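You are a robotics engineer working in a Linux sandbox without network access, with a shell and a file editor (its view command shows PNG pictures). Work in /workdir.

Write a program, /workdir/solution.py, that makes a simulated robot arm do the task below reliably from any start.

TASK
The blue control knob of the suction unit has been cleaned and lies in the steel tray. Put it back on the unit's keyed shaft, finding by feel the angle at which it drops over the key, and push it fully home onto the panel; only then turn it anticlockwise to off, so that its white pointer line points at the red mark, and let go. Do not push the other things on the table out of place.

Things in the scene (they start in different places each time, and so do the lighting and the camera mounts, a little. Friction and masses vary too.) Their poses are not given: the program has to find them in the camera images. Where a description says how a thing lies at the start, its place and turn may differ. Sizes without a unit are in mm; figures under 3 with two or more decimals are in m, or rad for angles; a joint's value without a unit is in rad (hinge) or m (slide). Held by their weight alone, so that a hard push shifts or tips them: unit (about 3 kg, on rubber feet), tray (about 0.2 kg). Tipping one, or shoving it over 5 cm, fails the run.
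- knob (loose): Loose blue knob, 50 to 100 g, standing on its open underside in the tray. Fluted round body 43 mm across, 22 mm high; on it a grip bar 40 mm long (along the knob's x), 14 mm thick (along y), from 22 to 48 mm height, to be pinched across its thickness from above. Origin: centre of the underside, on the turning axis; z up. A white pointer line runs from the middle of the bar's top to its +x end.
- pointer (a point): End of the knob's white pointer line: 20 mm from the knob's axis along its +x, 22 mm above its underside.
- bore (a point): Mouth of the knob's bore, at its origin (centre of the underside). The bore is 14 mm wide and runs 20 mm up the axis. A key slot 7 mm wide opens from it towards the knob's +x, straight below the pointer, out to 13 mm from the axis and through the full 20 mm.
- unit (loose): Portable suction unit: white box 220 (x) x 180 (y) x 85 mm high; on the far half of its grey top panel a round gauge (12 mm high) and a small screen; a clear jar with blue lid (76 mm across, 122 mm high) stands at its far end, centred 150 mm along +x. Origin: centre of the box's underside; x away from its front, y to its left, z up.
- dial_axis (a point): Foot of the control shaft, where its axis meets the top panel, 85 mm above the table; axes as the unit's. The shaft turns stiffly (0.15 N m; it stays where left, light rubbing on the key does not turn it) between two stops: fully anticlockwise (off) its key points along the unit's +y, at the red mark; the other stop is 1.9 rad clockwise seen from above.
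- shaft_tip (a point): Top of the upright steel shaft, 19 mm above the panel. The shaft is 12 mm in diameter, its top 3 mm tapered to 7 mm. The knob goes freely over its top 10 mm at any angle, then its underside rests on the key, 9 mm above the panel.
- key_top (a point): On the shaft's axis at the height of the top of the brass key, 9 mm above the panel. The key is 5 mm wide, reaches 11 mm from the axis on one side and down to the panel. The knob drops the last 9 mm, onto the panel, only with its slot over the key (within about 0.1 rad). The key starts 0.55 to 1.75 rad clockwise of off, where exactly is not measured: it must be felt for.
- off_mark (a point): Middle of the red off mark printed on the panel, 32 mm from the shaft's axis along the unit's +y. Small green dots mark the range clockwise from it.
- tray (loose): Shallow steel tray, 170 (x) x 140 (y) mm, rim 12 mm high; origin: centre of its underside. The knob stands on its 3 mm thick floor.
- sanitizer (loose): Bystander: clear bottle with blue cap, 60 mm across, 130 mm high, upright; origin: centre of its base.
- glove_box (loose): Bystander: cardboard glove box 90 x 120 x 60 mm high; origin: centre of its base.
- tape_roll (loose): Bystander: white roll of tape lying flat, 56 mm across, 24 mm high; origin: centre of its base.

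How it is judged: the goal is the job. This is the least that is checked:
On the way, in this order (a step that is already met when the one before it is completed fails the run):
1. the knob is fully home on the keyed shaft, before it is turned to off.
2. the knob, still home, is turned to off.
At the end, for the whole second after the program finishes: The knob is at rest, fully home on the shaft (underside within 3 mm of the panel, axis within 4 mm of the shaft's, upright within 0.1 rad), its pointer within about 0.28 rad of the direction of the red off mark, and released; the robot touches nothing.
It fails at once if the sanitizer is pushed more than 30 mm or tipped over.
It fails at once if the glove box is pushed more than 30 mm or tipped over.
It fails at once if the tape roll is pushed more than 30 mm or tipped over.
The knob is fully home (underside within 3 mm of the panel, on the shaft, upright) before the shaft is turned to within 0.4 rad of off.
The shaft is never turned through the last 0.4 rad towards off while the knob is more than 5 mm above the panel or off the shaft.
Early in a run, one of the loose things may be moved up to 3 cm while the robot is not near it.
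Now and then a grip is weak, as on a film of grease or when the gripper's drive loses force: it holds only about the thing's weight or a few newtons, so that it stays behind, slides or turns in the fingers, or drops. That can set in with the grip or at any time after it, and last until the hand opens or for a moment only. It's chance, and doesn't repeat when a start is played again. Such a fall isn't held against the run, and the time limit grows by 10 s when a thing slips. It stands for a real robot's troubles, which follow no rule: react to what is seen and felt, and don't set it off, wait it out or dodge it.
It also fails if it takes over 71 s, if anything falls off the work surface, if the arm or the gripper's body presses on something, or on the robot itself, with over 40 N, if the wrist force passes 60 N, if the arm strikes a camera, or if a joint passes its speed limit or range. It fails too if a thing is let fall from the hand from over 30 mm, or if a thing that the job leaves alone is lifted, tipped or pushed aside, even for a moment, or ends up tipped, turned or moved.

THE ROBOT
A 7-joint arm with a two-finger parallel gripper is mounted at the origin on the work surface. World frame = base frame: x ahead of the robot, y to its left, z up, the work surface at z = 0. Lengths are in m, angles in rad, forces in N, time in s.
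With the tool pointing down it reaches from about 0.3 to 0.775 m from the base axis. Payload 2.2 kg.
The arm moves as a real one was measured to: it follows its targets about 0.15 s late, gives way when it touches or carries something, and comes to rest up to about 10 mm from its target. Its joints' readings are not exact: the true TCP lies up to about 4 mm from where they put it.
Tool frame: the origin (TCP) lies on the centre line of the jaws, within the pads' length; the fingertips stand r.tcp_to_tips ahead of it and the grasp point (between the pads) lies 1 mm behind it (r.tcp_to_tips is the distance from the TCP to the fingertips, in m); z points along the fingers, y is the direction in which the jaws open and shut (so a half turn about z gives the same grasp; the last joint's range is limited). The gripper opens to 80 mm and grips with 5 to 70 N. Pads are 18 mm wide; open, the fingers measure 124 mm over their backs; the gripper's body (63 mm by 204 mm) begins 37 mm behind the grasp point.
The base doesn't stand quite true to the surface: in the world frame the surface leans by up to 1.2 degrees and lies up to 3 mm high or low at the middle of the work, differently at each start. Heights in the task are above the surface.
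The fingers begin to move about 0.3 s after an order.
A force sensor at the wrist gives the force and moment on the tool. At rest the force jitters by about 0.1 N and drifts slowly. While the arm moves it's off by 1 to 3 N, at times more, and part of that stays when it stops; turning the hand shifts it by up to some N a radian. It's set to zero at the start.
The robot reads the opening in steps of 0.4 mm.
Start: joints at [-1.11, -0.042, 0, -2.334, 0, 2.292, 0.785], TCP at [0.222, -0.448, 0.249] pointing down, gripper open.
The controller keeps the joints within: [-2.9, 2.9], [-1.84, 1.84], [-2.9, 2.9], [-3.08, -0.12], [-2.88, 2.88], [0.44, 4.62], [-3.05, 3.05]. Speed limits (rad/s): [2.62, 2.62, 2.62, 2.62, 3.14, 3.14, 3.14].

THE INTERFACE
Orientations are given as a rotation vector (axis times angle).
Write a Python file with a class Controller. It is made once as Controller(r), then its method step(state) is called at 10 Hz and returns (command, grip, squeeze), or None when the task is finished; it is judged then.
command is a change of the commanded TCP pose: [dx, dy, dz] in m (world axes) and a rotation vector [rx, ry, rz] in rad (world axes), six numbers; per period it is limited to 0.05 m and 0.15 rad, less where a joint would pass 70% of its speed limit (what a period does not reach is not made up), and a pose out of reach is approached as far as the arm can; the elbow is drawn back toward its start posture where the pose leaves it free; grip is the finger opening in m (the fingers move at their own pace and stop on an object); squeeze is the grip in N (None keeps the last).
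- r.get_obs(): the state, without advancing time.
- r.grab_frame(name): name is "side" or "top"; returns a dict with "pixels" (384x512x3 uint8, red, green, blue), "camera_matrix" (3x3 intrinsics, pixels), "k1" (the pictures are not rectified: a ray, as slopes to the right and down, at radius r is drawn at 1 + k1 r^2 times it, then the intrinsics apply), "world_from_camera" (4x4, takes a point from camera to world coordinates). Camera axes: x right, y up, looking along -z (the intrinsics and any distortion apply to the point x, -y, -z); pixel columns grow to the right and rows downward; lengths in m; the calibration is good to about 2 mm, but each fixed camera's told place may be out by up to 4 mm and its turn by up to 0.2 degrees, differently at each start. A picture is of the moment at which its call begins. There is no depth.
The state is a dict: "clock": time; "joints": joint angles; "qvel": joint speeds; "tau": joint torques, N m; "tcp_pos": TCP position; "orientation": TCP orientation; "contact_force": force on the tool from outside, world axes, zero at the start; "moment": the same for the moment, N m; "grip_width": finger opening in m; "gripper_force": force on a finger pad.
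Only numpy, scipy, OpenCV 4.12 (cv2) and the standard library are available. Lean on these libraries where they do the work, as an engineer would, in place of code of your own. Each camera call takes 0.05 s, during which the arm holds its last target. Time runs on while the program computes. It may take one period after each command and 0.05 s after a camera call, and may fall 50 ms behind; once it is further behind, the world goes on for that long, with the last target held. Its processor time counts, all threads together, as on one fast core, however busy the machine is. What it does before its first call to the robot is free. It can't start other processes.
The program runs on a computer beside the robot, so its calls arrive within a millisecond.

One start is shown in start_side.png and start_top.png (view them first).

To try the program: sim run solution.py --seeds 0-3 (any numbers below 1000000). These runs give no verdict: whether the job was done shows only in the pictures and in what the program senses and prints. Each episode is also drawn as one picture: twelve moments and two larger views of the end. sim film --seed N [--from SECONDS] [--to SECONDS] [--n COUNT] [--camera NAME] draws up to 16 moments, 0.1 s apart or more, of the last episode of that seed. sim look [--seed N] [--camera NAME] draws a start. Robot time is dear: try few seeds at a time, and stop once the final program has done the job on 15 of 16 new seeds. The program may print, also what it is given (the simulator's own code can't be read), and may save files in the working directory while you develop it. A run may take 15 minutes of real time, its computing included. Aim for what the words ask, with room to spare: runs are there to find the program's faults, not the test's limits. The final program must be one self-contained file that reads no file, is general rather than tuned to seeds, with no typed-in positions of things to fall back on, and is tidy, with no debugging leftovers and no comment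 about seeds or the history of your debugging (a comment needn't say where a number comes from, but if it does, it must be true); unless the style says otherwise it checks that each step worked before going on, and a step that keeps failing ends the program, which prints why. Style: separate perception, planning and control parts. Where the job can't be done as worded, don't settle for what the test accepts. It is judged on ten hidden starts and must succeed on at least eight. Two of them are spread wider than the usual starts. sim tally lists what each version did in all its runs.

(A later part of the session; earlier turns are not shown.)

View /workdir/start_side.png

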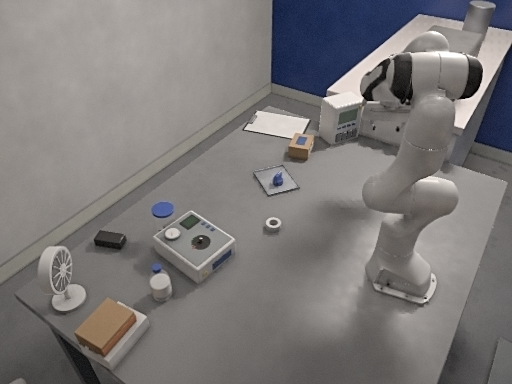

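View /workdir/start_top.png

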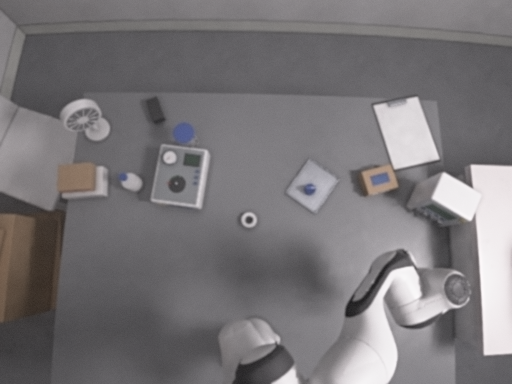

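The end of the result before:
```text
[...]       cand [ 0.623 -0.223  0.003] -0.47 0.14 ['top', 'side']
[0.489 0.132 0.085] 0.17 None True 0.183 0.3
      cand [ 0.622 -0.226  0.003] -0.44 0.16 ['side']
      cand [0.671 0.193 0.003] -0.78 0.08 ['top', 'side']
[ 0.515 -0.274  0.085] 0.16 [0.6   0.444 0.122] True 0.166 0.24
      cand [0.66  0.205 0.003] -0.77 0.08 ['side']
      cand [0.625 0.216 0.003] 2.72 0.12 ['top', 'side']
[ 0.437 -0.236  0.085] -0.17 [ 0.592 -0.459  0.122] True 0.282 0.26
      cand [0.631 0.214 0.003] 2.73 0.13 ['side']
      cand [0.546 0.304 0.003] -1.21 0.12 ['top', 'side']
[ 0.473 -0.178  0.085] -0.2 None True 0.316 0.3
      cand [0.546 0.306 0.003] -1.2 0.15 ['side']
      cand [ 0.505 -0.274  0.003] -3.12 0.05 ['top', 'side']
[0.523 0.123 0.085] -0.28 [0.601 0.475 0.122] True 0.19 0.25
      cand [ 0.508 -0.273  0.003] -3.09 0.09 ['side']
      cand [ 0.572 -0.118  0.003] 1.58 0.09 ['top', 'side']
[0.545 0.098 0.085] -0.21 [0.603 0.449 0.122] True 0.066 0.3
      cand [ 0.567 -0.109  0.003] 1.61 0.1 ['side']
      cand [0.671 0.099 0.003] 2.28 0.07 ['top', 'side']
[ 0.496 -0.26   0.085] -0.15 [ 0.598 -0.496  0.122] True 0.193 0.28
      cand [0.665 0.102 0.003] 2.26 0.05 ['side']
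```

```bash
cd /workdir; cat >> dev/plot.py <<'E'
def run(fn,t0=0,t1=99):
    import pickle
    log=[l for l in pickle.load(open(fn,'rb'))[0] if t0<=l['clock']<=t1]
    g=lambda k:np.array([l[k] for l in log]);t=g('clock');R=Rotation.from_rotvec(g('orientation')).as_matrix()
    plot(t,[('pos-goal mm',np.clip((g('foot')-g('cmd'))*1e3,-8,8)),('z',g('foot')[:,2].clip(0.075,.13)*1e3),('trim',g('trim')[:,:3]*1e3),('F',g('contact_force')),('Mz',g('moment')[:,2]),('tilt x,y; yaw err',np.c_[R[:,0,2],R[:,1,2],(g('myaw')-g('yaw')).clip(-.1,.1)]),('width, force',np.c_[g('grip_width')*1e3,g('gripper_force')])],g('top'),H=170)
if __name__=='__main__':
    import sys,glob
    run(sorted(glob.glob('/workdir/data/run*'+sys.argv[1]+'*'))[-1],*map(float,sys.argv[2:]))
E
sim run dev/logged.py --seeds 0-1; python3 dev/plot.py ""
```

View /tmp/p.png

```text
seed 0: ran (55.85 s, 0.25 s of it while the program computed)
  peaks (forces smoothed over 0.04 s; joint_speed as a share of its limit): {'wrist_N': 17.72, 'joint_speed': 0.44}
  printed:
        find_unit [0.4929 0.2423 0.085 ] -0.29
        find_knob [ 0.689  -0.1229  0.003 ] yaw 2.90 misfit 0.08 ['top', 'side']
    0.0 survey yaw-off -2.40
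    0.4 pick yaw-off -2.40
        follow_unit [  2.6 -16.7   0. ]
        follow_knob [ 0.6889 -0.1224  0.003 ] yaw 2.92 misfit 0.07 ['side']
    8.3 lift yaw-off 1.61
        follow_unit [0. 0. 0.]
    9.3 gauge yaw-off 1.61
        fit_held [-1.9  0.7  0. ] 0.12
        fit_held [2.  1.5 0. ] 0.26
        solve_offsets [-6.9  4.2  0. ] along -2.3 res 0.4
    15.2 enter gap 0.0 dxy [-21.6  51.2] yaw-off 0.31
    19.4 find_key gap 8.9 dxy [0. 0.] yaw-off 0.30
    20.6 push_home gap 6.2 dxy [0.1 0.9] yaw-off -0.27
    21.6 turn_off gap 0.0 dxy [0.2 1.1] yaw-off -0.29
    At 24.6 s: no stop was felt at off.
    24.6 recover gap 0.3 dxy [0.5 2.3] yaw-off 0.37
        follow_knob [0.495  0.2227 0.085 ] yaw -1.27 misfit 0.12 ['side']
    26.4 pick gap 77.0 dxy [3.3 5.4] yaw-off 0.38
        follow_knob [0.495  0.2228 0.085 ] yaw -1.26 misfit 0.11 ['side']
    At 34.5 s: the fingers closed to 18 mm, not on the knob.
    34.5 recover gap -0.1 dxy [-0.2  0.5] yaw-off -2.56
        follow_knob [0.4948 0.2234 0.085 ] yaw -1.28 misfit 0.11 ['side']
    36.1 pick gap 75.7 dxy [1.4 0.3] yaw-off -2.55
        follow_knob [0.4948 0.2233 0.085 ] yaw -1.28 misfit 0.11 ['side']
    At 41.1 s: the fingers closed to 18 mm, not on the knob.
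    41.1 recover gap 0.1 dxy [ 0.1 -0.4] yaw-off -2.57
        follow_knob [0.4948 0.2233 0.085 ] yaw -1.30 misfit 0.10 ['side']
    42.9 pick gap 75.9 dxy [ 2.5 -0.5] yaw-off -2.58
        follow_knob [0.4949 0.2231 0.085 ] yaw -1.28 misfit 0.11 ['side']
    At 47.9 s: the fingers closed to 17 mm, not on the knob.
    47.9 recover gap 0.1 dxy [ 0.1 -0.2] yaw-off -2.60
        follow_knob [0.4951 0.223  0.085 ] yaw -1.29 misfit 0.10 ['side']
    49.5 pick gap 75.8 dxy [ 2.2 -0.3] yaw-off -2.60
        follow_knob [0.4952 0.2228 0.085 ] yaw -1.28 misfit 0.11 ['side']
    At 54.5 s: the fingers closed to 18 mm, not on the knob.
    Giving up after 5 attempts.
    54.5 end gap 0.0 dxy [ 0.1 -0.3] yaw-off -2.58
    52473536.pkl
seed 1: ran (65.33 s, 0.23 s of it while the program computed)
  peaks (forces smoothed over 0.04 s; joint_speed as a share of its limit): {'wrist_N': 17.66, 'joint_speed': 0.44}
  printed:
        find_unit [ 0.4605 -0.1741  0.085 ] 0.27
        find_knob [0.5016 0.339  0.003 ] yaw 2.15 misfit 0.06 ['top', 'side']
    0.0 survey yaw-off -2.95
    0.5 pick yaw-off -2.95
        follow_unit [22.9 -9.9  0. ]
        follow_knob [0.5005 0.3387 0.003 ] yaw 2.09 misfit 0.06 ['side']
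    7.8 lift yaw-off 0.31
        follow_unit [0. 0. 0.]
    8.8 gauge yaw-off 0.31
        fit_held [-5.5  6.2  0. ] 0.30
        fit_held [6.1 1.7 0. ] 0.23
        solve_offsets [-4.8  9.2  0. ] along -5.5 res 1.5
    15.1 enter gap 0.0 dxy [-48.   36.6] yaw-off -0.26
    19.4 find_key gap 9.4 dxy [0. 0.] yaw-off -0.25
    22.4 push_home gap 5.7 dxy [-2.  -0.9] yaw-off -1.23
    23.1 turn_off gap 0.0 dxy [-1.4 -0.6] yaw-off -1.23
    At 27.4 s: no stop was felt at off.
    27.4 recover gap 0.1 dxy [ 3.5 -0.7] yaw-off 0.36
        follow_knob [ 0.4889 -0.1931  0.085 ] yaw 2.07 misfit 0.11 ['side']
    29.1 pick gap 76.1 dxy [1.7 3. ] yaw-off 0.37
        follow_knob [ 0.489  -0.1935  0.085 ] yaw 2.06 misfit 0.11 ['side']
    33.4 find_key gap 0.0 dxy [ 2.1 -0.3] yaw-off 0.23
    33.6 push_home gap 0.0 dxy [ 2.1 -0.3] yaw-off 0.23
    34.2 turn_off gap 0.0 dxy [ 2.1 -0.3] yaw-off 0.23
    35.8 let_go gap 0.1 dxy [ 2.7 -0.6] yaw-off 0.28
        follow_knob [ 0.4889 -0.1934  0.085 ] yaw 2.06 misfit 0.11 ['side']
    At 37.5 s: the pointer is not seen at the red mark.
    37.5 recover gap 76.1 dxy [ 4.  -0.3] yaw-off 0.28
        follow_unit [0. 0. 0.]
        find_knob [ 0.4857 -0.1856  0.085 ] yaw 2.05 misfit 0.11 ['top', 'side']
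    40.3 pick gap 134.1 dxy [-266.8 -247.4] yaw-off -0.15
        follow_knob [ 0.4857 -0.1858  0.085 ] yaw 2.06 misfit 0.11 ['side']
    46.1 find_key gap 0.3 dxy [ 1.9 -0. ] yaw-off 0.22
    46.4 push_home gap 0.3 dxy [ 1.9 -0. ] yaw-off 0.22
    47.0 turn_off gap 0.0 dxy [ 1.8 -0.1] yaw-off 0.22
    At 48.1 s: no stop was felt at off.
    48.1 recover gap 0.2 dxy [2.2 0.4] yaw-off 0.36
        follow_knob [ 0.4856 -0.1857  0.085 ] yaw 2.08 misfit 0.11 ['side']
    49.8 pick gap 76.8 dxy [4.5 0.4] yaw-off 0.35
        follow_knob [ 0.486 -0.186  0.085] yaw 2.06 misfit 0.11 ['side']
    54.1 find_key gap 0.0 dxy [ 2.5 -0.8] yaw-off 0.23
    54.4 push_home gap 0.0 dxy [ 2.5 -0.8] yaw-off 0.23
    55.0 turn_off gap 0.0 dxy [ 2.4 -0.8] yaw-off 0.23
    At 56.0 s: no stop was felt at off.
    56.0 recover gap 0.2 dxy [ 3.  -0.2] yaw-off 0.35
        follow_knob [ 0.486  -0.1861  0.085 ] yaw 2.07 misfit 0.11 ['side']
    57.7 pick gap 76.3 dxy [5.1 0.2] yaw-off 0.35
        follow_knob [ 0.4861 -0.1862  0.085 ] yaw 2.07 misfit 0.11 ['side']
    62.0 find_key gap 0.2 dxy [ 2.6 -0.7] yaw-off 0.23
    62.5 push_home gap 0.1 dxy [ 2.6 -0.7] yaw-off 0.23
    63.0 turn_off gap 0.0 dxy [ 2.8 -1.2] yaw-off 0.23
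    At 64.0 s: no stop was felt at off.
    Giving up after 5 attempts.
    64.0 end gap 0.1 dxy [ 3.4 -1.2] yaw-off 0.36
    70046045.pkl
seed 0 drawn, picture: /workdir/pics/film_17_0.png
seed 1 drawn, picture: /workdir/pics/film_17_1.png
2 run
```

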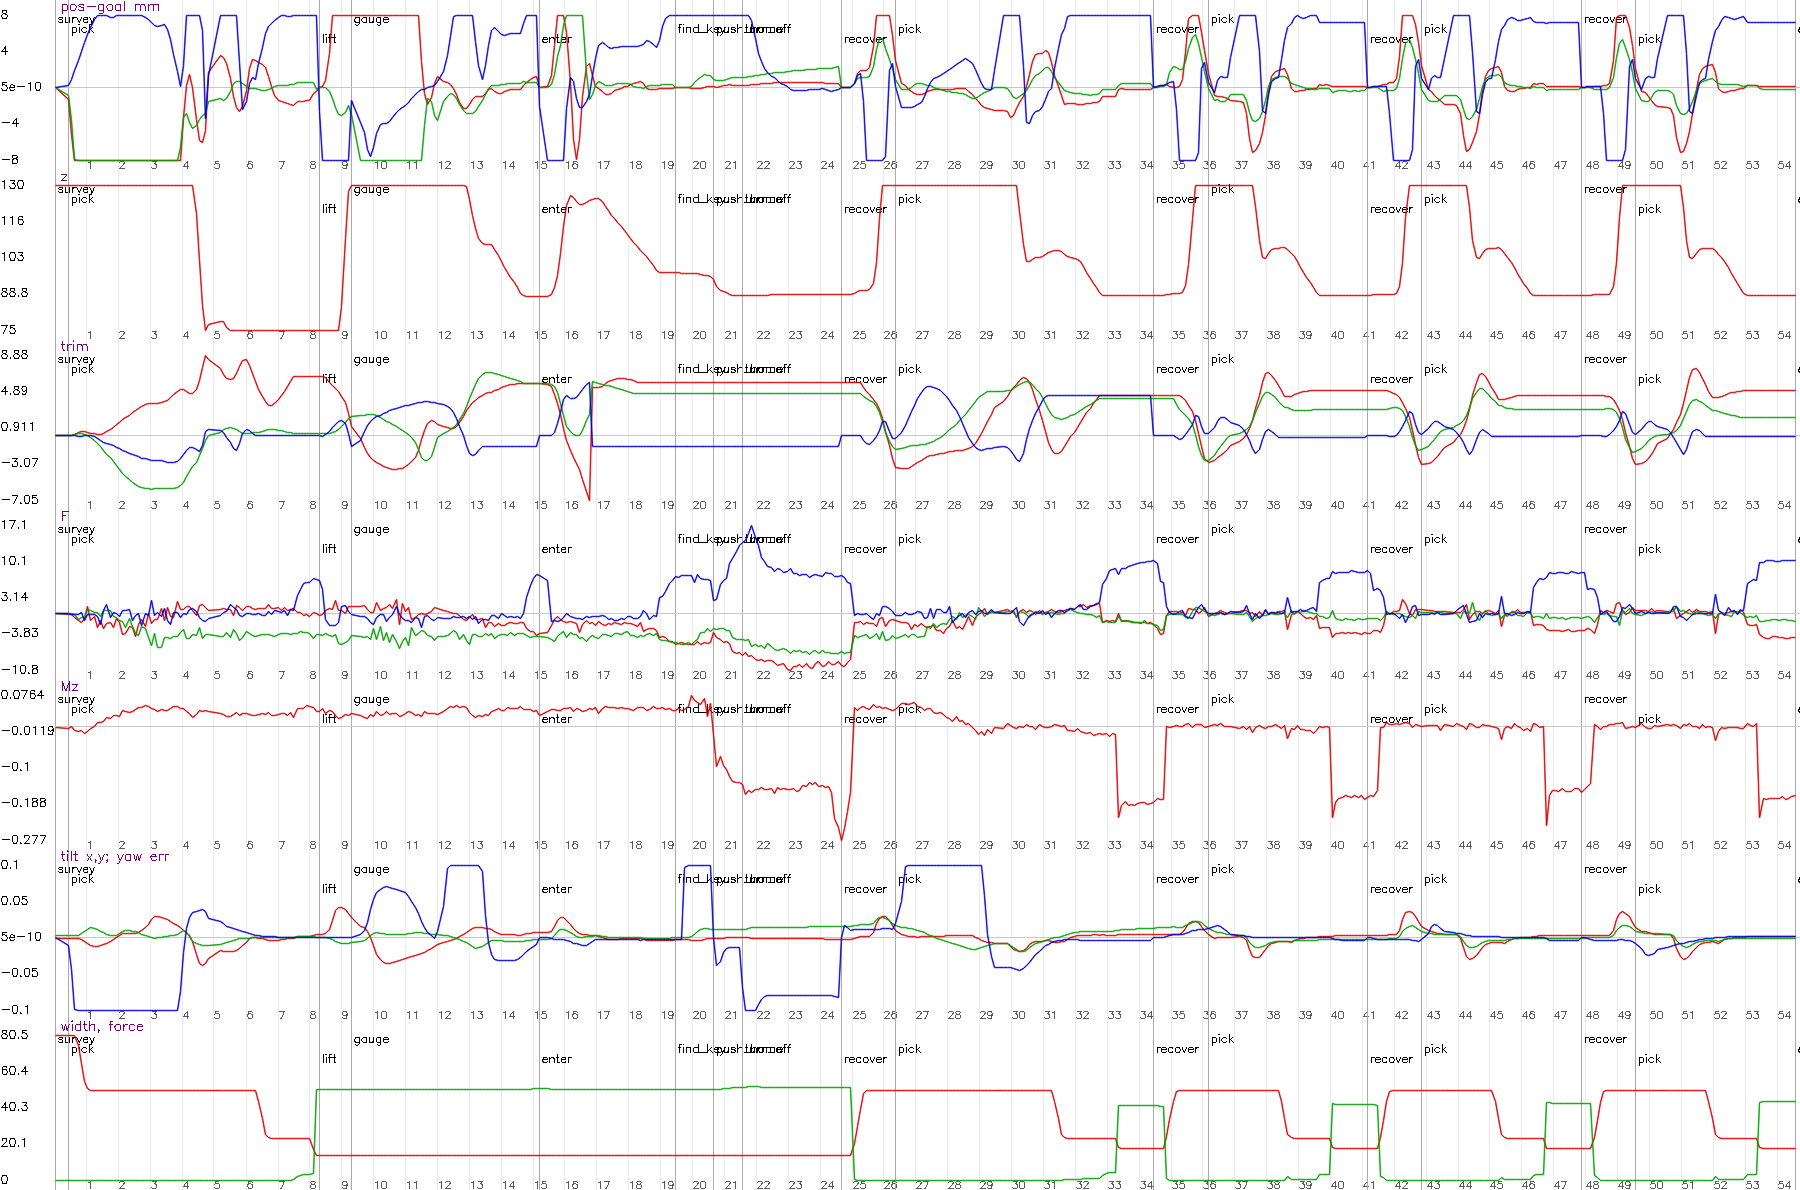

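```bash
cd /workdir; cat > dev/dump.py <<'E'
import sys,glob,pickle,numpy as np
np.set_printoptions(suppress=True,linewidth=200)
log,views,sh=pickle.load(open(glob.glob('/workdir/data/run*'+sys.argv[1]+'*')[0],'rb'))
off=float(sys.argv[4])
for l in log:
    if float(sys.argv[2])<=l['clock']<=float(sys.argv[3]): print(f"{l['clock']:.1f} {l['top'][:9]:9} {l['tag'][:6]:6}",((l['foot']-sh)*1e3).round(1),((l['cmd']-sh)*1e3).round(1),f"yaw {l['myaw']-off:.3f} goal {l['yaw']-off:.3f}",l['contact_force'].round(1),l['moment'].round(3),round(l['grip_width']*1e3,1),round(l['gripper_force']))
E
python3 dev/dump.py 52473536 18.5 25.2 1.285; echo; python3 dev/dump.py 70046045 21.6 28 1.84
```

View /workdir/pics/film_17_0.png

```text
18.6 enter     lower  [ 0.1 -0.2 14.8] [ 0.1 -0.3  9.7] yaw 0.306 goal 0.309 [-3. -4.  0.] [-0.171  0.36   0.04 ] 13.6 50
18.6 enter     lower  [-0.1 -0.1 13.2] [ 0.1 -0.3  8.2] yaw 0.307 goal 0.309 [-2.9 -3.7 -1. ] [-0.173  0.344  0.042] 13.6 50
18.8 enter     lower  [-0.1 -0.1 11.4] [ 0.1 -0.3  6.7] yaw 0.307 goal 0.309 [-2.9 -4.3 -0.2] [-0.167  0.38   0.047] 13.6 50
18.9 enter     lower  [-0.1 -0.1  9.6] [ 0.1 -0.3  5.2] yaw 0.307 goal 0.309 [-3.2 -3.8 -0.5] [-0.18   0.402  0.043] 13.6 50
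18.9 enter     lower  [ 0.  -0.   8.9] [ 0.1 -0.3  3.7] yaw 0.307 goal 0.309 [-4.5 -4.9  3.1] [-0.364  0.792  0.043] 13.6 50
19.1 enter     lower  [-0.  -0.   8.9] [ 0.1 -0.3  2.2] yaw 0.306 goal 0.309 [-4.4 -5.2  3.4] [-0.376  0.78   0.047] 13.6 50
19.1 enter     press  [-0.  -0.   8.8] [ 0.1 -0.3  1.2] yaw 0.306 goal 0.309 [-4.5 -5.2  4.3] [-0.386  0.828  0.04 ] 13.6 50
19.2 enter     press  [-0.  -0.   8.7] [ 0.1 -0.3  0.7] yaw 0.306 goal 0.309 [-5.3 -5.3  5.8] [-0.427  0.92   0.044] 13.6 50
19.4 enter     press  [-0.   0.   8.6] [ 0.1 -0.3  0.4] yaw 0.306 goal 0.309 [-5.4 -5.5  6.4] [-0.45   0.951  0.039] 13.6 50
19.4 find_key  press  [0.  0.  8.6] [0.  0.  0.3] yaw 0.306 goal 0.309 [-5.8 -5.5  7.1] [-0.469  0.991  0.038] 13.6 50
19.6 find_key  press  [-0.   0.   8.5] [0.  0.  0.1] yaw 0.306 goal 0.309 [-5.7 -5.7  7. ] [-0.481  1.001  0.045] 13.6 50
19.6 find_key  press  [-0.   0.   8.5] [0.  0.  0.1] yaw 0.306 goal 0.309 [-5.5 -5.8  7.3] [-0.53   0.979  0.039] 13.6 50
19.8 find_key  find_k [-0.   0.   8.5] [0.  0.  0.1] yaw 0.306 goal 0.209 [-5.6 -5.9  7.4] [-0.539  0.996  0.041] 13.6 50
19.9 find_key  find_k [0.  0.  8.5] [0. 0. 0.] yaw 0.306 goal 0.109 [-5.9 -5.5  7.4] [-0.461  1.042  0.05 ] 13.6 50
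19.9 find_key  find_k [-0.1  0.1  8.5] [ 0.  0. -0.] yaw 0.278 goal 0.009 [-5.9 -5.9  7.3] [-0.393  0.983  0.076] 13.6 50
20.1 find_key  find_k [-0.1  0.5  8.4] [ 0.   0.  -0.5] yaw 0.208 goal -0.091 [-5.9 -5.4  5.9] [-0.29   0.942  0.063] 13.6 50
20.1 find_key  find_k [-0.1  0.9  8.3] [ 0.   0.  -0.5] yaw 0.120 goal -0.191 [-5.4 -4.9  7.5] [-0.118  0.937  0.057] 13.6 50
20.2 find_key  find_k [-0.1  1.2  8. ] [ 0.   0.  -0.7] yaw 0.025 goal -0.291 [-5.8 -3.6  6.8] [-0.05   0.876  0.053] 13.6 50
20.4 find_key  find_k [0.1 1.5 7.7] [ 0.   0.  -0.9] yaw -0.073 goal -0.297 [-5.6 -3.6  6.6] [-0.171  0.747  0.068] 13.6 50
20.4 find_key  find_k [0.1 1.3 7.5] [ 0.   0.  -1.2] yaw -0.170 goal -0.337 [-5.7 -2.9  6.6] [-0.145  0.731  0.023] 13.6 50
20.6 find_key  find_k [0.1 1.3 7.4] [ 0.   0.  -1.5] yaw -0.228 goal -0.377 [-5.5 -3.5  6.5] [-0.137  0.733  0.056] 13.6 50
20.6 push_home press  [0.1 0.9 5.9] [ 0.   0.  -3.5] yaw -0.271 goal -0.271 [-3.6 -2.9  2.5] [-0.003  0.431 -0.019] 13.6 50
20.8 push_home press  [0.1 0.8 3.3] [ 0.   0.  -5.5] yaw -0.311 goal -0.271 [-4.6 -2.9  2.8] [-0.11   0.45  -0.097] 13.6 50
20.9 push_home press  [0.2 0.8 2. ] [ 0.   0.  -7.5] yaw -0.305 goal -0.271 [-5.  -2.8  5.6] [-0.038  0.644 -0.073] 13.6 50
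20.9 push_home press  [0.2 0.8 1.7] [ 0.   0.  -9.5] yaw -0.292 goal -0.271 [-5.5 -2.9  6.4] [-0.128  0.723 -0.094] 13.6 51
21.1 push_home press  [0.2 0.9 1.3] [  0.    0.  -11.5] yaw -0.287 goal -0.271 [-5.4 -3.2  6.8] [-0.185  0.696 -0.106] 13.6 51
21.1 push_home press  [0.3 1.  0.2] [  0.   0. -13.] yaw -0.285 goal -0.271 [-5.7 -3.2  9.6] [-0.256  0.827 -0.123] 13.6 51
21.2 push_home press  [0.3 1.1 0.1] [  0.    0.  -14.1] yaw -0.285 goal -0.271 [-7.2 -4.5 10.7] [-0.589  1.024 -0.135] 13.6 51
21.4 push_home press  [0.3 1.1 0. ] [  0.    0.  -14.8] yaw -0.285 goal -0.271 [-7.6 -4.8 12. ] [-0.659  1.071 -0.137] 13.6 51
21.4 push_home press  [0.2 1.1 0. ] [  0.    0.  -15.2] yaw -0.285 goal -0.271 [-7.4 -5.  13.1] [-0.718  1.102 -0.137] 13.6 51
21.6 turn_off  turn_o [0.2 1.1 0. ] [  0.    0.  -13.4] yaw -0.285 goal -0.216 [-8.  -4.9 13.7] [-0.769  1.097 -0.141] 13.6 52
21.6 turn_off  turn_o [ 0.2  1.1 -0. ] [  0.    0.  -11.4] yaw -0.284 goal -0.172 [-7.4 -5.1 14.1] [-0.894  1.048 -0.167] 13.6 52
21.8 turn_off  turn_o [ 0.2  1.2 -0. ] [ 0.   0.  -9.4] yaw -0.263 goal -0.137 [-8.2 -5.  15.4] [-0.962  1.169 -0.157] 13.6 52
21.9 turn_off  turn_o [ 0.3  1.2 -0. ] [ 0.   0.  -7.4] yaw -0.228 goal -0.109 [-7.9 -6.2 17.1] [-1.005  1.308 -0.16 ] 13.6 52
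21.9 turn_off  turn_o [0.3 1.3 0. ] [ 0.   0.  -5.4] yaw -0.192 goal -0.087 [-8.7 -5.9 14.8] [-1.005  1.317 -0.155] 13.6 52
22.1 turn_off  turn_o [0.4 1.4 0.1] [ 0.   0.  -3.7] yaw -0.159 goal -0.067 [-8.9 -6.3 13.1] [-0.997  1.316 -0.154] 13.6 52
22.1 turn_off  turn_o [0.4 1.4 0.1] [ 0.   0.  -2.7] yaw -0.132 goal -0.047 [-8.9 -6.1 10.8] [-0.989  1.317 -0.15 ] 13.6 52
22.2 turn_off  turn_o [0.4 1.5 0.2] [ 0.   0.  -1.9] yaw -0.108 goal -0.027 [-9.2 -6.6 10.1] [-0.99   1.327 -0.155] 13.6 51
22.4 turn_off  turn_o [0.5 1.5 0.2] [ 0.   0.  -1.5] yaw -0.087 goal -0.007 [-9.  -5.8  9.1] [-1.01   1.361 -0.154] 13.6 51
22.4 turn_off  turn_o [0.5 1.6 0.2] [ 0.  0. -1.] yaw -0.066 goal 0.013 [-9.  -6.2  8.9] [-1.026  1.399 -0.152] 13.6 51
22.6 turn_off  turn_o [0.5 1.6 0.2] [ 0.   0.  -0.9] yaw -0.046 goal 0.033 [-9.4 -6.9  8.1] [-1.046  1.453 -0.163] 13.6 51
22.6 turn_off  turn_o [0.5 1.6 0.2] [ 0.   0.  -0.5] yaw -0.026 goal 0.053 [-9.9 -7.   8.6] [-1.079  1.52  -0.149] 13.6 51
22.8 turn_off  turn_o [0.5 1.7 0.2] [ 0.   0.  -0.2] yaw -0.006 goal 0.073 [-9.8 -6.9  8.5] [-1.107  1.589 -0.154] 13.6 51
22.9 turn_off  turn_o [0.6 1.7 0.2] [ 0.   0.  -0.1] yaw 0.014 goal 0.093 [-9.5 -6.8  8. ] [-1.129  1.651 -0.152] 13.6 51
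22.9 turn_off  turn_o [0.6 1.8 0.3] [0.  0.  0.1] yaw 0.034 goal 0.113 [-10.7  -7.    8.1] [-1.162  1.722 -0.155] 13.6 51
23.1 turn_off  turn_o [0.6 1.8 0.3] [0.  0.  0.5] yaw 0.054 goal 0.133 [-10.8  -7.6   8.7] [-1.165  1.706 -0.153] 13.6 51
23.1 turn_off  turn_o [0.6 1.8 0.3] [0.  0.  0.6] yaw 0.074 goal 0.153 [-10.2  -7.    7.8] [-1.145  1.7   -0.151] 13.6 51
23.2 turn_off  turn_o [0.6 1.8 0.3] [0.  0.  0.6] yaw 0.094 goal 0.173 [-10.1  -7.3   7.7] [-1.135  1.689 -0.159] 13.6 51
23.4 turn_off  turn_o [0.6 1.9 0.3] [0.  0.  0.6] yaw 0.114 goal 0.193 [-9.8 -7.1  7.4] [-1.149  1.685 -0.157] 13.6 51
23.4 turn_off  turn_o [0.6 1.9 0.3] [0.  0.  0.6] yaw 0.134 goal 0.213 [-10.3  -7.4   7.5] [-1.11   1.672 -0.145] 13.6 51
23.6 turn_off  turn_o [0.6 1.9 0.3] [0.  0.  0.6] yaw 0.154 goal 0.233 [-9.6 -7.2  7.5] [-1.106  1.687 -0.146] 13.6 51
23.6 turn_off  turn_o [0.6 2.  0.3] [0.  0.  0.5] yaw 0.174 goal 0.253 [-10.3  -7.8   7.1] [-1.106  1.696 -0.137] 13.6 51
23.8 turn_off  turn_o [0.5 2.  0.3] [0.  0.  0.5] yaw 0.194 goal 0.273 [-10.4  -7.2   7.5] [-1.098  1.691 -0.143] 13.6 51
23.9 turn_off  turn_o [0.5 2.  0.3] [0.  0.  0.5] yaw 0.214 goal 0.293 [-9.6 -7.1  7.6] [-1.097  1.694 -0.138] 13.6 51
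23.9 turn_off  turn_o [0.5 2.  0.3] [0.  0.  0.5] yaw 0.234 goal 0.313 [-9.1 -7.6  7.3] [-1.092  1.697 -0.146] 13.6 51
24.1 turn_off  turn_o [0.5 2.1 0.3] [0.  0.  0.4] yaw 0.254 goal 0.333 [-10.1  -7.    7.1] [-1.096  1.692 -0.144] 13.6 51
24.1 turn_off  turn_o [0.5 2.1 0.3] [0.  0.  0.5] yaw 0.274 goal 0.353 [-9.9 -7.4  7.9] [-1.095  1.691 -0.149] 13.6 51
24.2 turn_off  turn_o [0.5 2.1 0.3] [0.  0.  0.6] yaw 0.294 goal 0.373 [-9.2 -7.4  7.8] [-1.092  1.694 -0.146] 13.6 51
24.4 turn_off  turn_o [0.5 2.1 0.3] [0.  0.  0.7] yaw 0.314 goal 0.393 [-9.7 -7.6  7.8] [-1.087  1.678 -0.16 ] 13.6 51
24.4 turn_off  turn_o [0.5 2.2 0.3] [0.  0.  0.6] yaw 0.332 goal 0.413 [-9.8 -7.7  7.2] [-1.055  1.642 -0.224] 13.6 51
24.6 turn_off  turn_o [0.5 2.3 0.3] [0.  0.  0.5] yaw 0.351 goal 0.433 [-9.3 -7.6  7.2] [-1.047  1.645 -0.245] 13.6 51
24.6 recover   wait   [0.5 2.3 0.3] [0.5 2.3 0.3] yaw 0.370 goal 0.370 [-10.   -7.3   7.4] [-1.042  1.652 -0.277] 13.6 51
24.8 recover   wait   [0.5 2.3 0.3] [0.5 2.3 0.3] yaw 0.387 goal 0.370 [-10.   -7.6   7. ] [-1.007  1.694 -0.248] 13.6 51
24.9 recover   wait   [0.5 2.3 0.3] [0.5 2.3 0.3] yaw 0.384 goal 0.370 [-9.3 -7.4  6.1] [-0.993  1.619 -0.207] 13.6 51
24.9 recover   wait   [0.5 2.3 0.3] [0.5 2.3 0.3] yaw 0.380 goal 0.370 [-8.9 -7.4  5.9] [-0.965  1.549 -0.161] 13.6 51
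25.1 recover   wait   [0.9 2.8 0.7] [0.5 2.3 0.3] yaw 0.380 goal 0.370 [-1.7 -4.2 -0.3] [-0.192  0.146  0.046] 20.0 0
25.1 recover   wait   [2.  3.3 1.6] [0.5 2.3 0.3] yaw 0.380 goal 0.370 [-1.7 -4.5 -0. ] [-0.202  0.095  0.037] 29.5 0

21.6 find_key  find_k [-1.4 -0.5  8.7] [ 0.   0.  -0.5] yaw -0.948 goal -1.102 [-1.1  4.7  7.9] [0.405 0.283 0.051] 14.0 35
21.8 find_key  find_k [-1.5 -0.4  8.6] [ 0.   0.  -0.5] yaw -0.988 goal -1.142 [-1.2  3.9  7.8] [0.412 0.267 0.064] 14.0 35
21.9 find_key  find_k [-1.5 -0.4  8.5] [ 0.   0.  -0.4] yaw -1.028 goal -1.182 [-1.   4.1  8.3] [0.469 0.291 0.053] 14.0 35
21.9 find_key  find_k [-1.5 -0.4  8.5] [ 0.   0.  -0.5] yaw -1.068 goal -1.222 [-0.9  4.6  7.1] [0.453 0.281 0.056] 14.0 35
22.1 find_key  find_k [-1.5 -0.4  8.3] [ 0.   0.  -0.7] yaw -1.108 goal -1.262 [-0.4  3.7  7.2] [0.44  0.243 0.053] 14.0 35
22.1 find_key  find_k [-1.5 -0.3  8.1] [ 0.  0. -1.] yaw -1.148 goal -1.302 [-0.7  4.4  6.7] [0.387 0.223 0.057] 14.0 35
22.2 find_key  find_k [-1.5 -0.1  7.9] [ 0.   0.  -1.3] yaw -1.188 goal -1.342 [0.2 4.4 6.9] [0.41  0.202 0.051] 14.0 35
22.4 push_home press  [-2.  -0.9  5.4] [ 0.   0.  -3.3] yaw -1.229 goal -1.229 [0.3 2.4 1.9] [ 0.213 -0.115  0.001] 14.0 35
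22.4 push_home press  [-2.2 -0.9  1.8] [ 0.   0.  -5.3] yaw -1.266 goal -1.229 [0.9 3.3 2. ] [ 0.288  0.023 -0.037] 14.0 35
22.6 push_home press  [-1.6 -0.7  0.4] [ 0.   0.  -7.3] yaw -1.256 goal -1.229 [-1.3  4.1  5.5] [ 0.49   0.539 -0.003] 14.0 36
22.6 push_home press  [-1.5 -0.7  0.4] [ 0.   0.  -9.3] yaw -1.239 goal -1.229 [-1.2  3.5  5.2] [ 0.409  0.355 -0.04 ] 14.0 35
22.8 push_home press  [-1.5 -0.7  0.3] [  0.    0.  -11.3] yaw -1.233 goal -1.229 [-0.9  3.5  6.8] [ 0.354  0.364 -0.059] 14.0 35
22.9 push_home press  [-1.5 -0.7  0.3] [  0.    0.  -13.1] yaw -1.231 goal -1.229 [-1.4  3.4  8.7] [ 0.361  0.538 -0.059] 14.0 35
22.9 push_home press  [-1.5 -0.6  0.2] [  0.    0.  -14.2] yaw -1.230 goal -1.229 [-2.2  3.8 11.1] [ 0.373  0.707 -0.065] 14.0 36
23.1 push_home press  [-1.4 -0.6  0.2] [  0.    0.  -14.9] yaw -1.230 goal -1.229 [-3.   3.8 12.4] [ 0.376  0.844 -0.058] 14.0 36
23.1 turn_off  turn_o [-1.4 -0.6  0.1] [  0.    0.  -13.1] yaw -1.230 goal -1.149 [-3.7  3.6 13.9] [ 0.384  0.937 -0.063] 14.0 35
23.2 turn_off  turn_o [-1.4 -0.5  0.1] [  0.    0.  -11.1] yaw -1.229 goal -1.069 [-3.6  3.2 14.2] [ 0.351  0.949 -0.091] 14.0 35
23.4 turn_off  turn_o [-1.  -0.5  0.1] [ 0.   0.  -9.1] yaw -1.197 goal -0.989 [-4.7  2.9 15.1] [ 0.312  0.969 -0.167] 14.0 35
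23.4 turn_off  turn_o [-0.6 -0.5  0. ] [ 0.   0.  -7.1] yaw -1.139 goal -0.909 [-6.1  4.7 17.5] [ 0.547  1.397 -0.187] 14.0 36
23.6 turn_off  turn_o [-0.2 -0.4  0.1] [ 0.   0.  -5.1] yaw -1.068 goal -0.829 [-6.9  5.  16. ] [ 0.661  1.606 -0.191] 14.0 35
23.6 turn_off  turn_o [ 0.2 -0.3  0.2] [ 0.   0.  -3.1] yaw -0.992 goal -0.749 [-9.6  5.5 14.9] [ 0.737  1.921 -0.193] 14.0 35
23.8 turn_off  turn_o [ 0.4 -0.3  0.2] [ 0.   0.  -1.7] yaw -0.914 goal -0.669 [-7.7  5.3 12.6] [ 0.735  1.717 -0.188] 14.0 35
23.9 turn_off  turn_o [ 0.6 -0.3  0.2] [ 0.   0.  -0.7] yaw -0.835 goal -0.589 [-7.4  5.2 10.8] [ 0.685  1.599 -0.189] 14.0 35
23.9 turn_off  turn_o [ 0.7 -0.3  0.3] [ 0.   0.  -0.2] yaw -0.755 goal -0.509 [-7.   6.7  9.7] [ 0.654  1.502 -0.184] 14.0 35
24.1 turn_off  turn_o [ 0.9 -0.3  0.3] [0.  0.  0.2] yaw -0.675 goal -0.429 [-6.9  6.3  8.9] [ 0.626  1.434 -0.188] 14.0 35
24.1 turn_off  turn_o [ 1.  -0.2  0.3] [0.  0.  0.5] yaw -0.595 goal -0.349 [-7.2  5.8  8.7] [ 0.618  1.376 -0.183] 14.0 35
24.2 turn_off  turn_o [ 1.1 -0.1  0.3] [0.  0.  0.8] yaw -0.515 goal -0.279 [-6.2  5.3  8.8] [ 0.614  1.323 -0.186] 14.0 35
24.4 turn_off  turn_o [ 1.3 -0.1  0.3] [0.  0.  0.7] yaw -0.436 goal -0.224 [-6.7  4.2  7.7] [ 0.618  1.275 -0.189] 14.0 35
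24.4 turn_off  turn_o [1.4 0.  0.3] [0.  0.  0.8] yaw -0.361 goal -0.180 [-6.5  5.5  7.8] [ 0.634  1.223 -0.183] 14.0 35
24.6 turn_off  turn_o [1.5 0.1 0.3] [0.  0.  0.4] yaw -0.295 goal -0.144 [-6.6  5.7  6.6] [ 0.636  1.207 -0.18 ] 14.0 35
24.6 turn_off  turn_o [1.6 0.1 0.3] [ 0.  0. -0.] yaw -0.241 goal -0.116 [-7.1  6.3  6.3] [ 0.5    1.217 -0.187] 14.0 35
24.8 turn_off  turn_o [1.6 0.2 0.3] [ 0.   0.  -0.7] yaw -0.196 goal -0.093 [-6.1  5.6  5.4] [ 0.438  1.174 -0.188] 14.0 35
24.9 turn_off  turn_o [ 1.7 -0.1  0.3] [ 0.   0.  -0.7] yaw -0.160 goal -0.073 [-6.3  5.4  7.7] [ 0.587  1.097 -0.185] 14.0 35
24.9 turn_off  turn_o [ 1.7 -0.2  0.3] [ 0.   0.  -0.9] yaw -0.131 goal -0.053 [-6.4  5.6  7.1] [ 0.578  1.037 -0.184] 14.0 35
25.1 turn_off  turn_o [ 1.8 -0.3  0.3] [ 0.   0.  -0.8] yaw -0.107 goal -0.033 [-7.   5.3  8.1] [ 0.555  1.131 -0.181] 14.0 35
25.1 turn_off  turn_o [ 1.9 -0.4  0.3] [ 0.   0.  -0.7] yaw -0.085 goal -0.013 [-6.3  5.4  8.1] [ 0.536  1.064 -0.182] 14.0 35
25.2 turn_off  turn_o [ 1.9 -0.5  0.3] [ 0.   0.  -0.6] yaw -0.065 goal 0.007 [-6.7  5.1  8.2] [ 0.512  1.085 -0.182] 14.0 35
25.4 turn_off  turn_o [ 2.  -0.6  0.3] [ 0.   0.  -0.5] yaw -0.044 goal 0.027 [-7.1  4.7  8. ] [ 0.488  1.112 -0.185] 14.0 35
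25.4 turn_off  turn_o [ 2.1 -0.6  0.3] [ 0.   0.  -0.5] yaw -0.024 goal 0.047 [-7.   4.5  7.9] [ 0.467  1.101 -0.184] 14.0 35
25.6 turn_off  turn_o [ 2.1 -0.7  0.3] [ 0.   0.  -0.7] yaw -0.004 goal 0.067 [-6.6  4.5  7. ] [ 0.47   1.055 -0.184] 14.0 35
25.6 turn_off  turn_o [ 2.2 -0.7  0.3] [ 0.   0.  -0.8] yaw 0.016 goal 0.087 [-6.8  4.8  7.5] [ 0.462  1.026 -0.18 ] 14.0 35
25.8 turn_off  turn_o [ 2.3 -0.8  0.3] [ 0.   0.  -0.9] yaw 0.036 goal 0.107 [-6.6  4.8  7.4] [ 0.444  1.009 -0.188] 14.0 35
25.9 turn_off  turn_o [ 2.4 -0.8  0.3] [ 0.   0.  -0.8] yaw 0.056 goal 0.127 [-6.   4.9  7.9] [ 0.438  0.993 -0.188] 14.0 35
25.9 turn_off  turn_o [ 2.4 -0.8  0.3] [ 0.   0.  -0.7] yaw 0.076 goal 0.147 [-6.4  4.8  8.3] [ 0.433  0.967 -0.187] 14.0 35
26.1 turn_off  turn_o [ 2.5 -0.9  0.3] [ 0.   0.  -0.6] yaw 0.096 goal 0.167 [-5.7  4.3  8.1] [ 0.43   0.929 -0.18 ] 14.0 35
26.1 turn_off  turn_o [ 2.6 -0.9  0.3] [ 0.   0.  -0.8] yaw 0.116 goal 0.187 [-6.2  4.1  7.1] [ 0.412  0.888 -0.173] 14.0 35
26.2 turn_off  turn_o [ 2.7 -0.9  0.3] [ 0.  0. -1.] yaw 0.136 goal 0.207 [-5.4  4.   6.8] [ 0.418  0.834 -0.187] 14.0 35
26.4 turn_off  turn_o [ 2.7 -0.9  0.3] [ 0.   0.  -1.4] yaw 0.156 goal 0.227 [-6.   3.1  6.7] [ 0.229  0.873 -0.194] 14.0 35
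26.4 turn_off  turn_o [ 2.8 -0.9  0.3] [ 0.   0.  -1.4] yaw 0.177 goal 0.247 [-6.8  4.1  7.6] [ 0.371  0.907 -0.185] 14.0 35
26.6 turn_off  turn_o [ 2.9 -0.9  0.3] [ 0.   0.  -1.4] yaw 0.197 goal 0.267 [-6.7  3.6  7.8] [ 0.365  0.882 -0.187] 14.0 35
26.6 turn_off  turn_o [ 3.  -0.9  0.3] [ 0.   0.  -1.3] yaw 0.217 goal 0.287 [-6.2  3.9  8.1] [ 0.378  0.833 -0.186] 14.0 35
26.8 turn_off  turn_o [ 3.  -0.9  0.3] [ 0.   0.  -1.4] yaw 0.237 goal 0.307 [-6.1  3.6  7.4] [ 0.31   0.737 -0.185] 14.0 35
26.9 turn_off  turn_o [ 3.1 -0.9  0.3] [ 0.   0.  -1.3] yaw 0.257 goal 0.327 [-6.7  3.9  8.1] [ 0.37   0.822 -0.18 ] 14.0 35
26.9 turn_off  turn_o [ 3.2 -0.9  0.3] [ 0.   0.  -1.2] yaw 0.277 goal 0.347 [-6.   4.3  8.1] [ 0.375  0.786 -0.176] 14.0 35
27.1 turn_off  turn_o [ 3.3 -0.8  0.3] [ 0.   0.  -1.2] yaw 0.297 goal 0.367 [-5.7  3.9  7.7] [ 0.261  0.667 -0.167] 14.0 35
27.1 turn_off  turn_o [ 3.4 -0.8  0.3] [ 0.   0.  -1.2] yaw 0.317 goal 0.387 [-5.4  3.2  7.5] [ 0.33   0.656 -0.212] 14.0 35
27.2 turn_off  turn_o [ 3.4 -0.8  0.3] [ 0.   0.  -1.5] yaw 0.336 goal 0.407 [-4.4  3.3  6.7] [ 0.249  0.4   -0.25 ] 14.0 35
27.4 recover   wait   [ 3.5 -0.7  0.3] [ 3.5 -0.7  0.3] yaw 0.355 goal 0.355 [-3.5  2.8  6.1] [ 0.178  0.205 -0.287] 14.0 35
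27.4 recover   wait   [ 3.6 -0.7  0.3] [ 3.5 -0.7  0.3] yaw 0.372 goal 0.355 [-2.6  3.   4.7] [ 0.152  0.07  -0.291] 14.0 35
27.6 recover   wait   [ 3.8 -0.8  0.4] [ 3.5 -0.7  0.3] yaw 0.372 goal 0.355 [-4.3  3.1  2.9] [ 0.265  0.429 -0.309] 14.0 35
27.6 recover   wait   [ 3.8 -0.8  0.4] [ 3.5 -0.7  0.3] yaw 0.371 goal 0.355 [-4.3  3.2  2.5] [ 0.254  0.417 -0.304] 14.0 35
27.8 recover   wait   [ 3.9 -1.5  0.7] [ 3.5 -0.7  0.3] yaw 0.370 goal 0.355 [-2.   2.2  0.2] [-0.06   0.06   0.016] 20.0 0
27.9 recover   wait   [ 3.9 -1.5  0.7] [ 3.5 -0.7  0.3] yaw 0.370 goal 0.355 [-2.1  2.7  0.2] [-0.027  0.064  0.027] 29.5 0
27.9 recover   wait   [ 3.9 -1.5  0.7] [ 3.5 -0.7  0.3] yaw 0.370 goal 0.355 [-2.1  2.5 -0.1] [-0.027  0.064  0.018] 39.7 0
```

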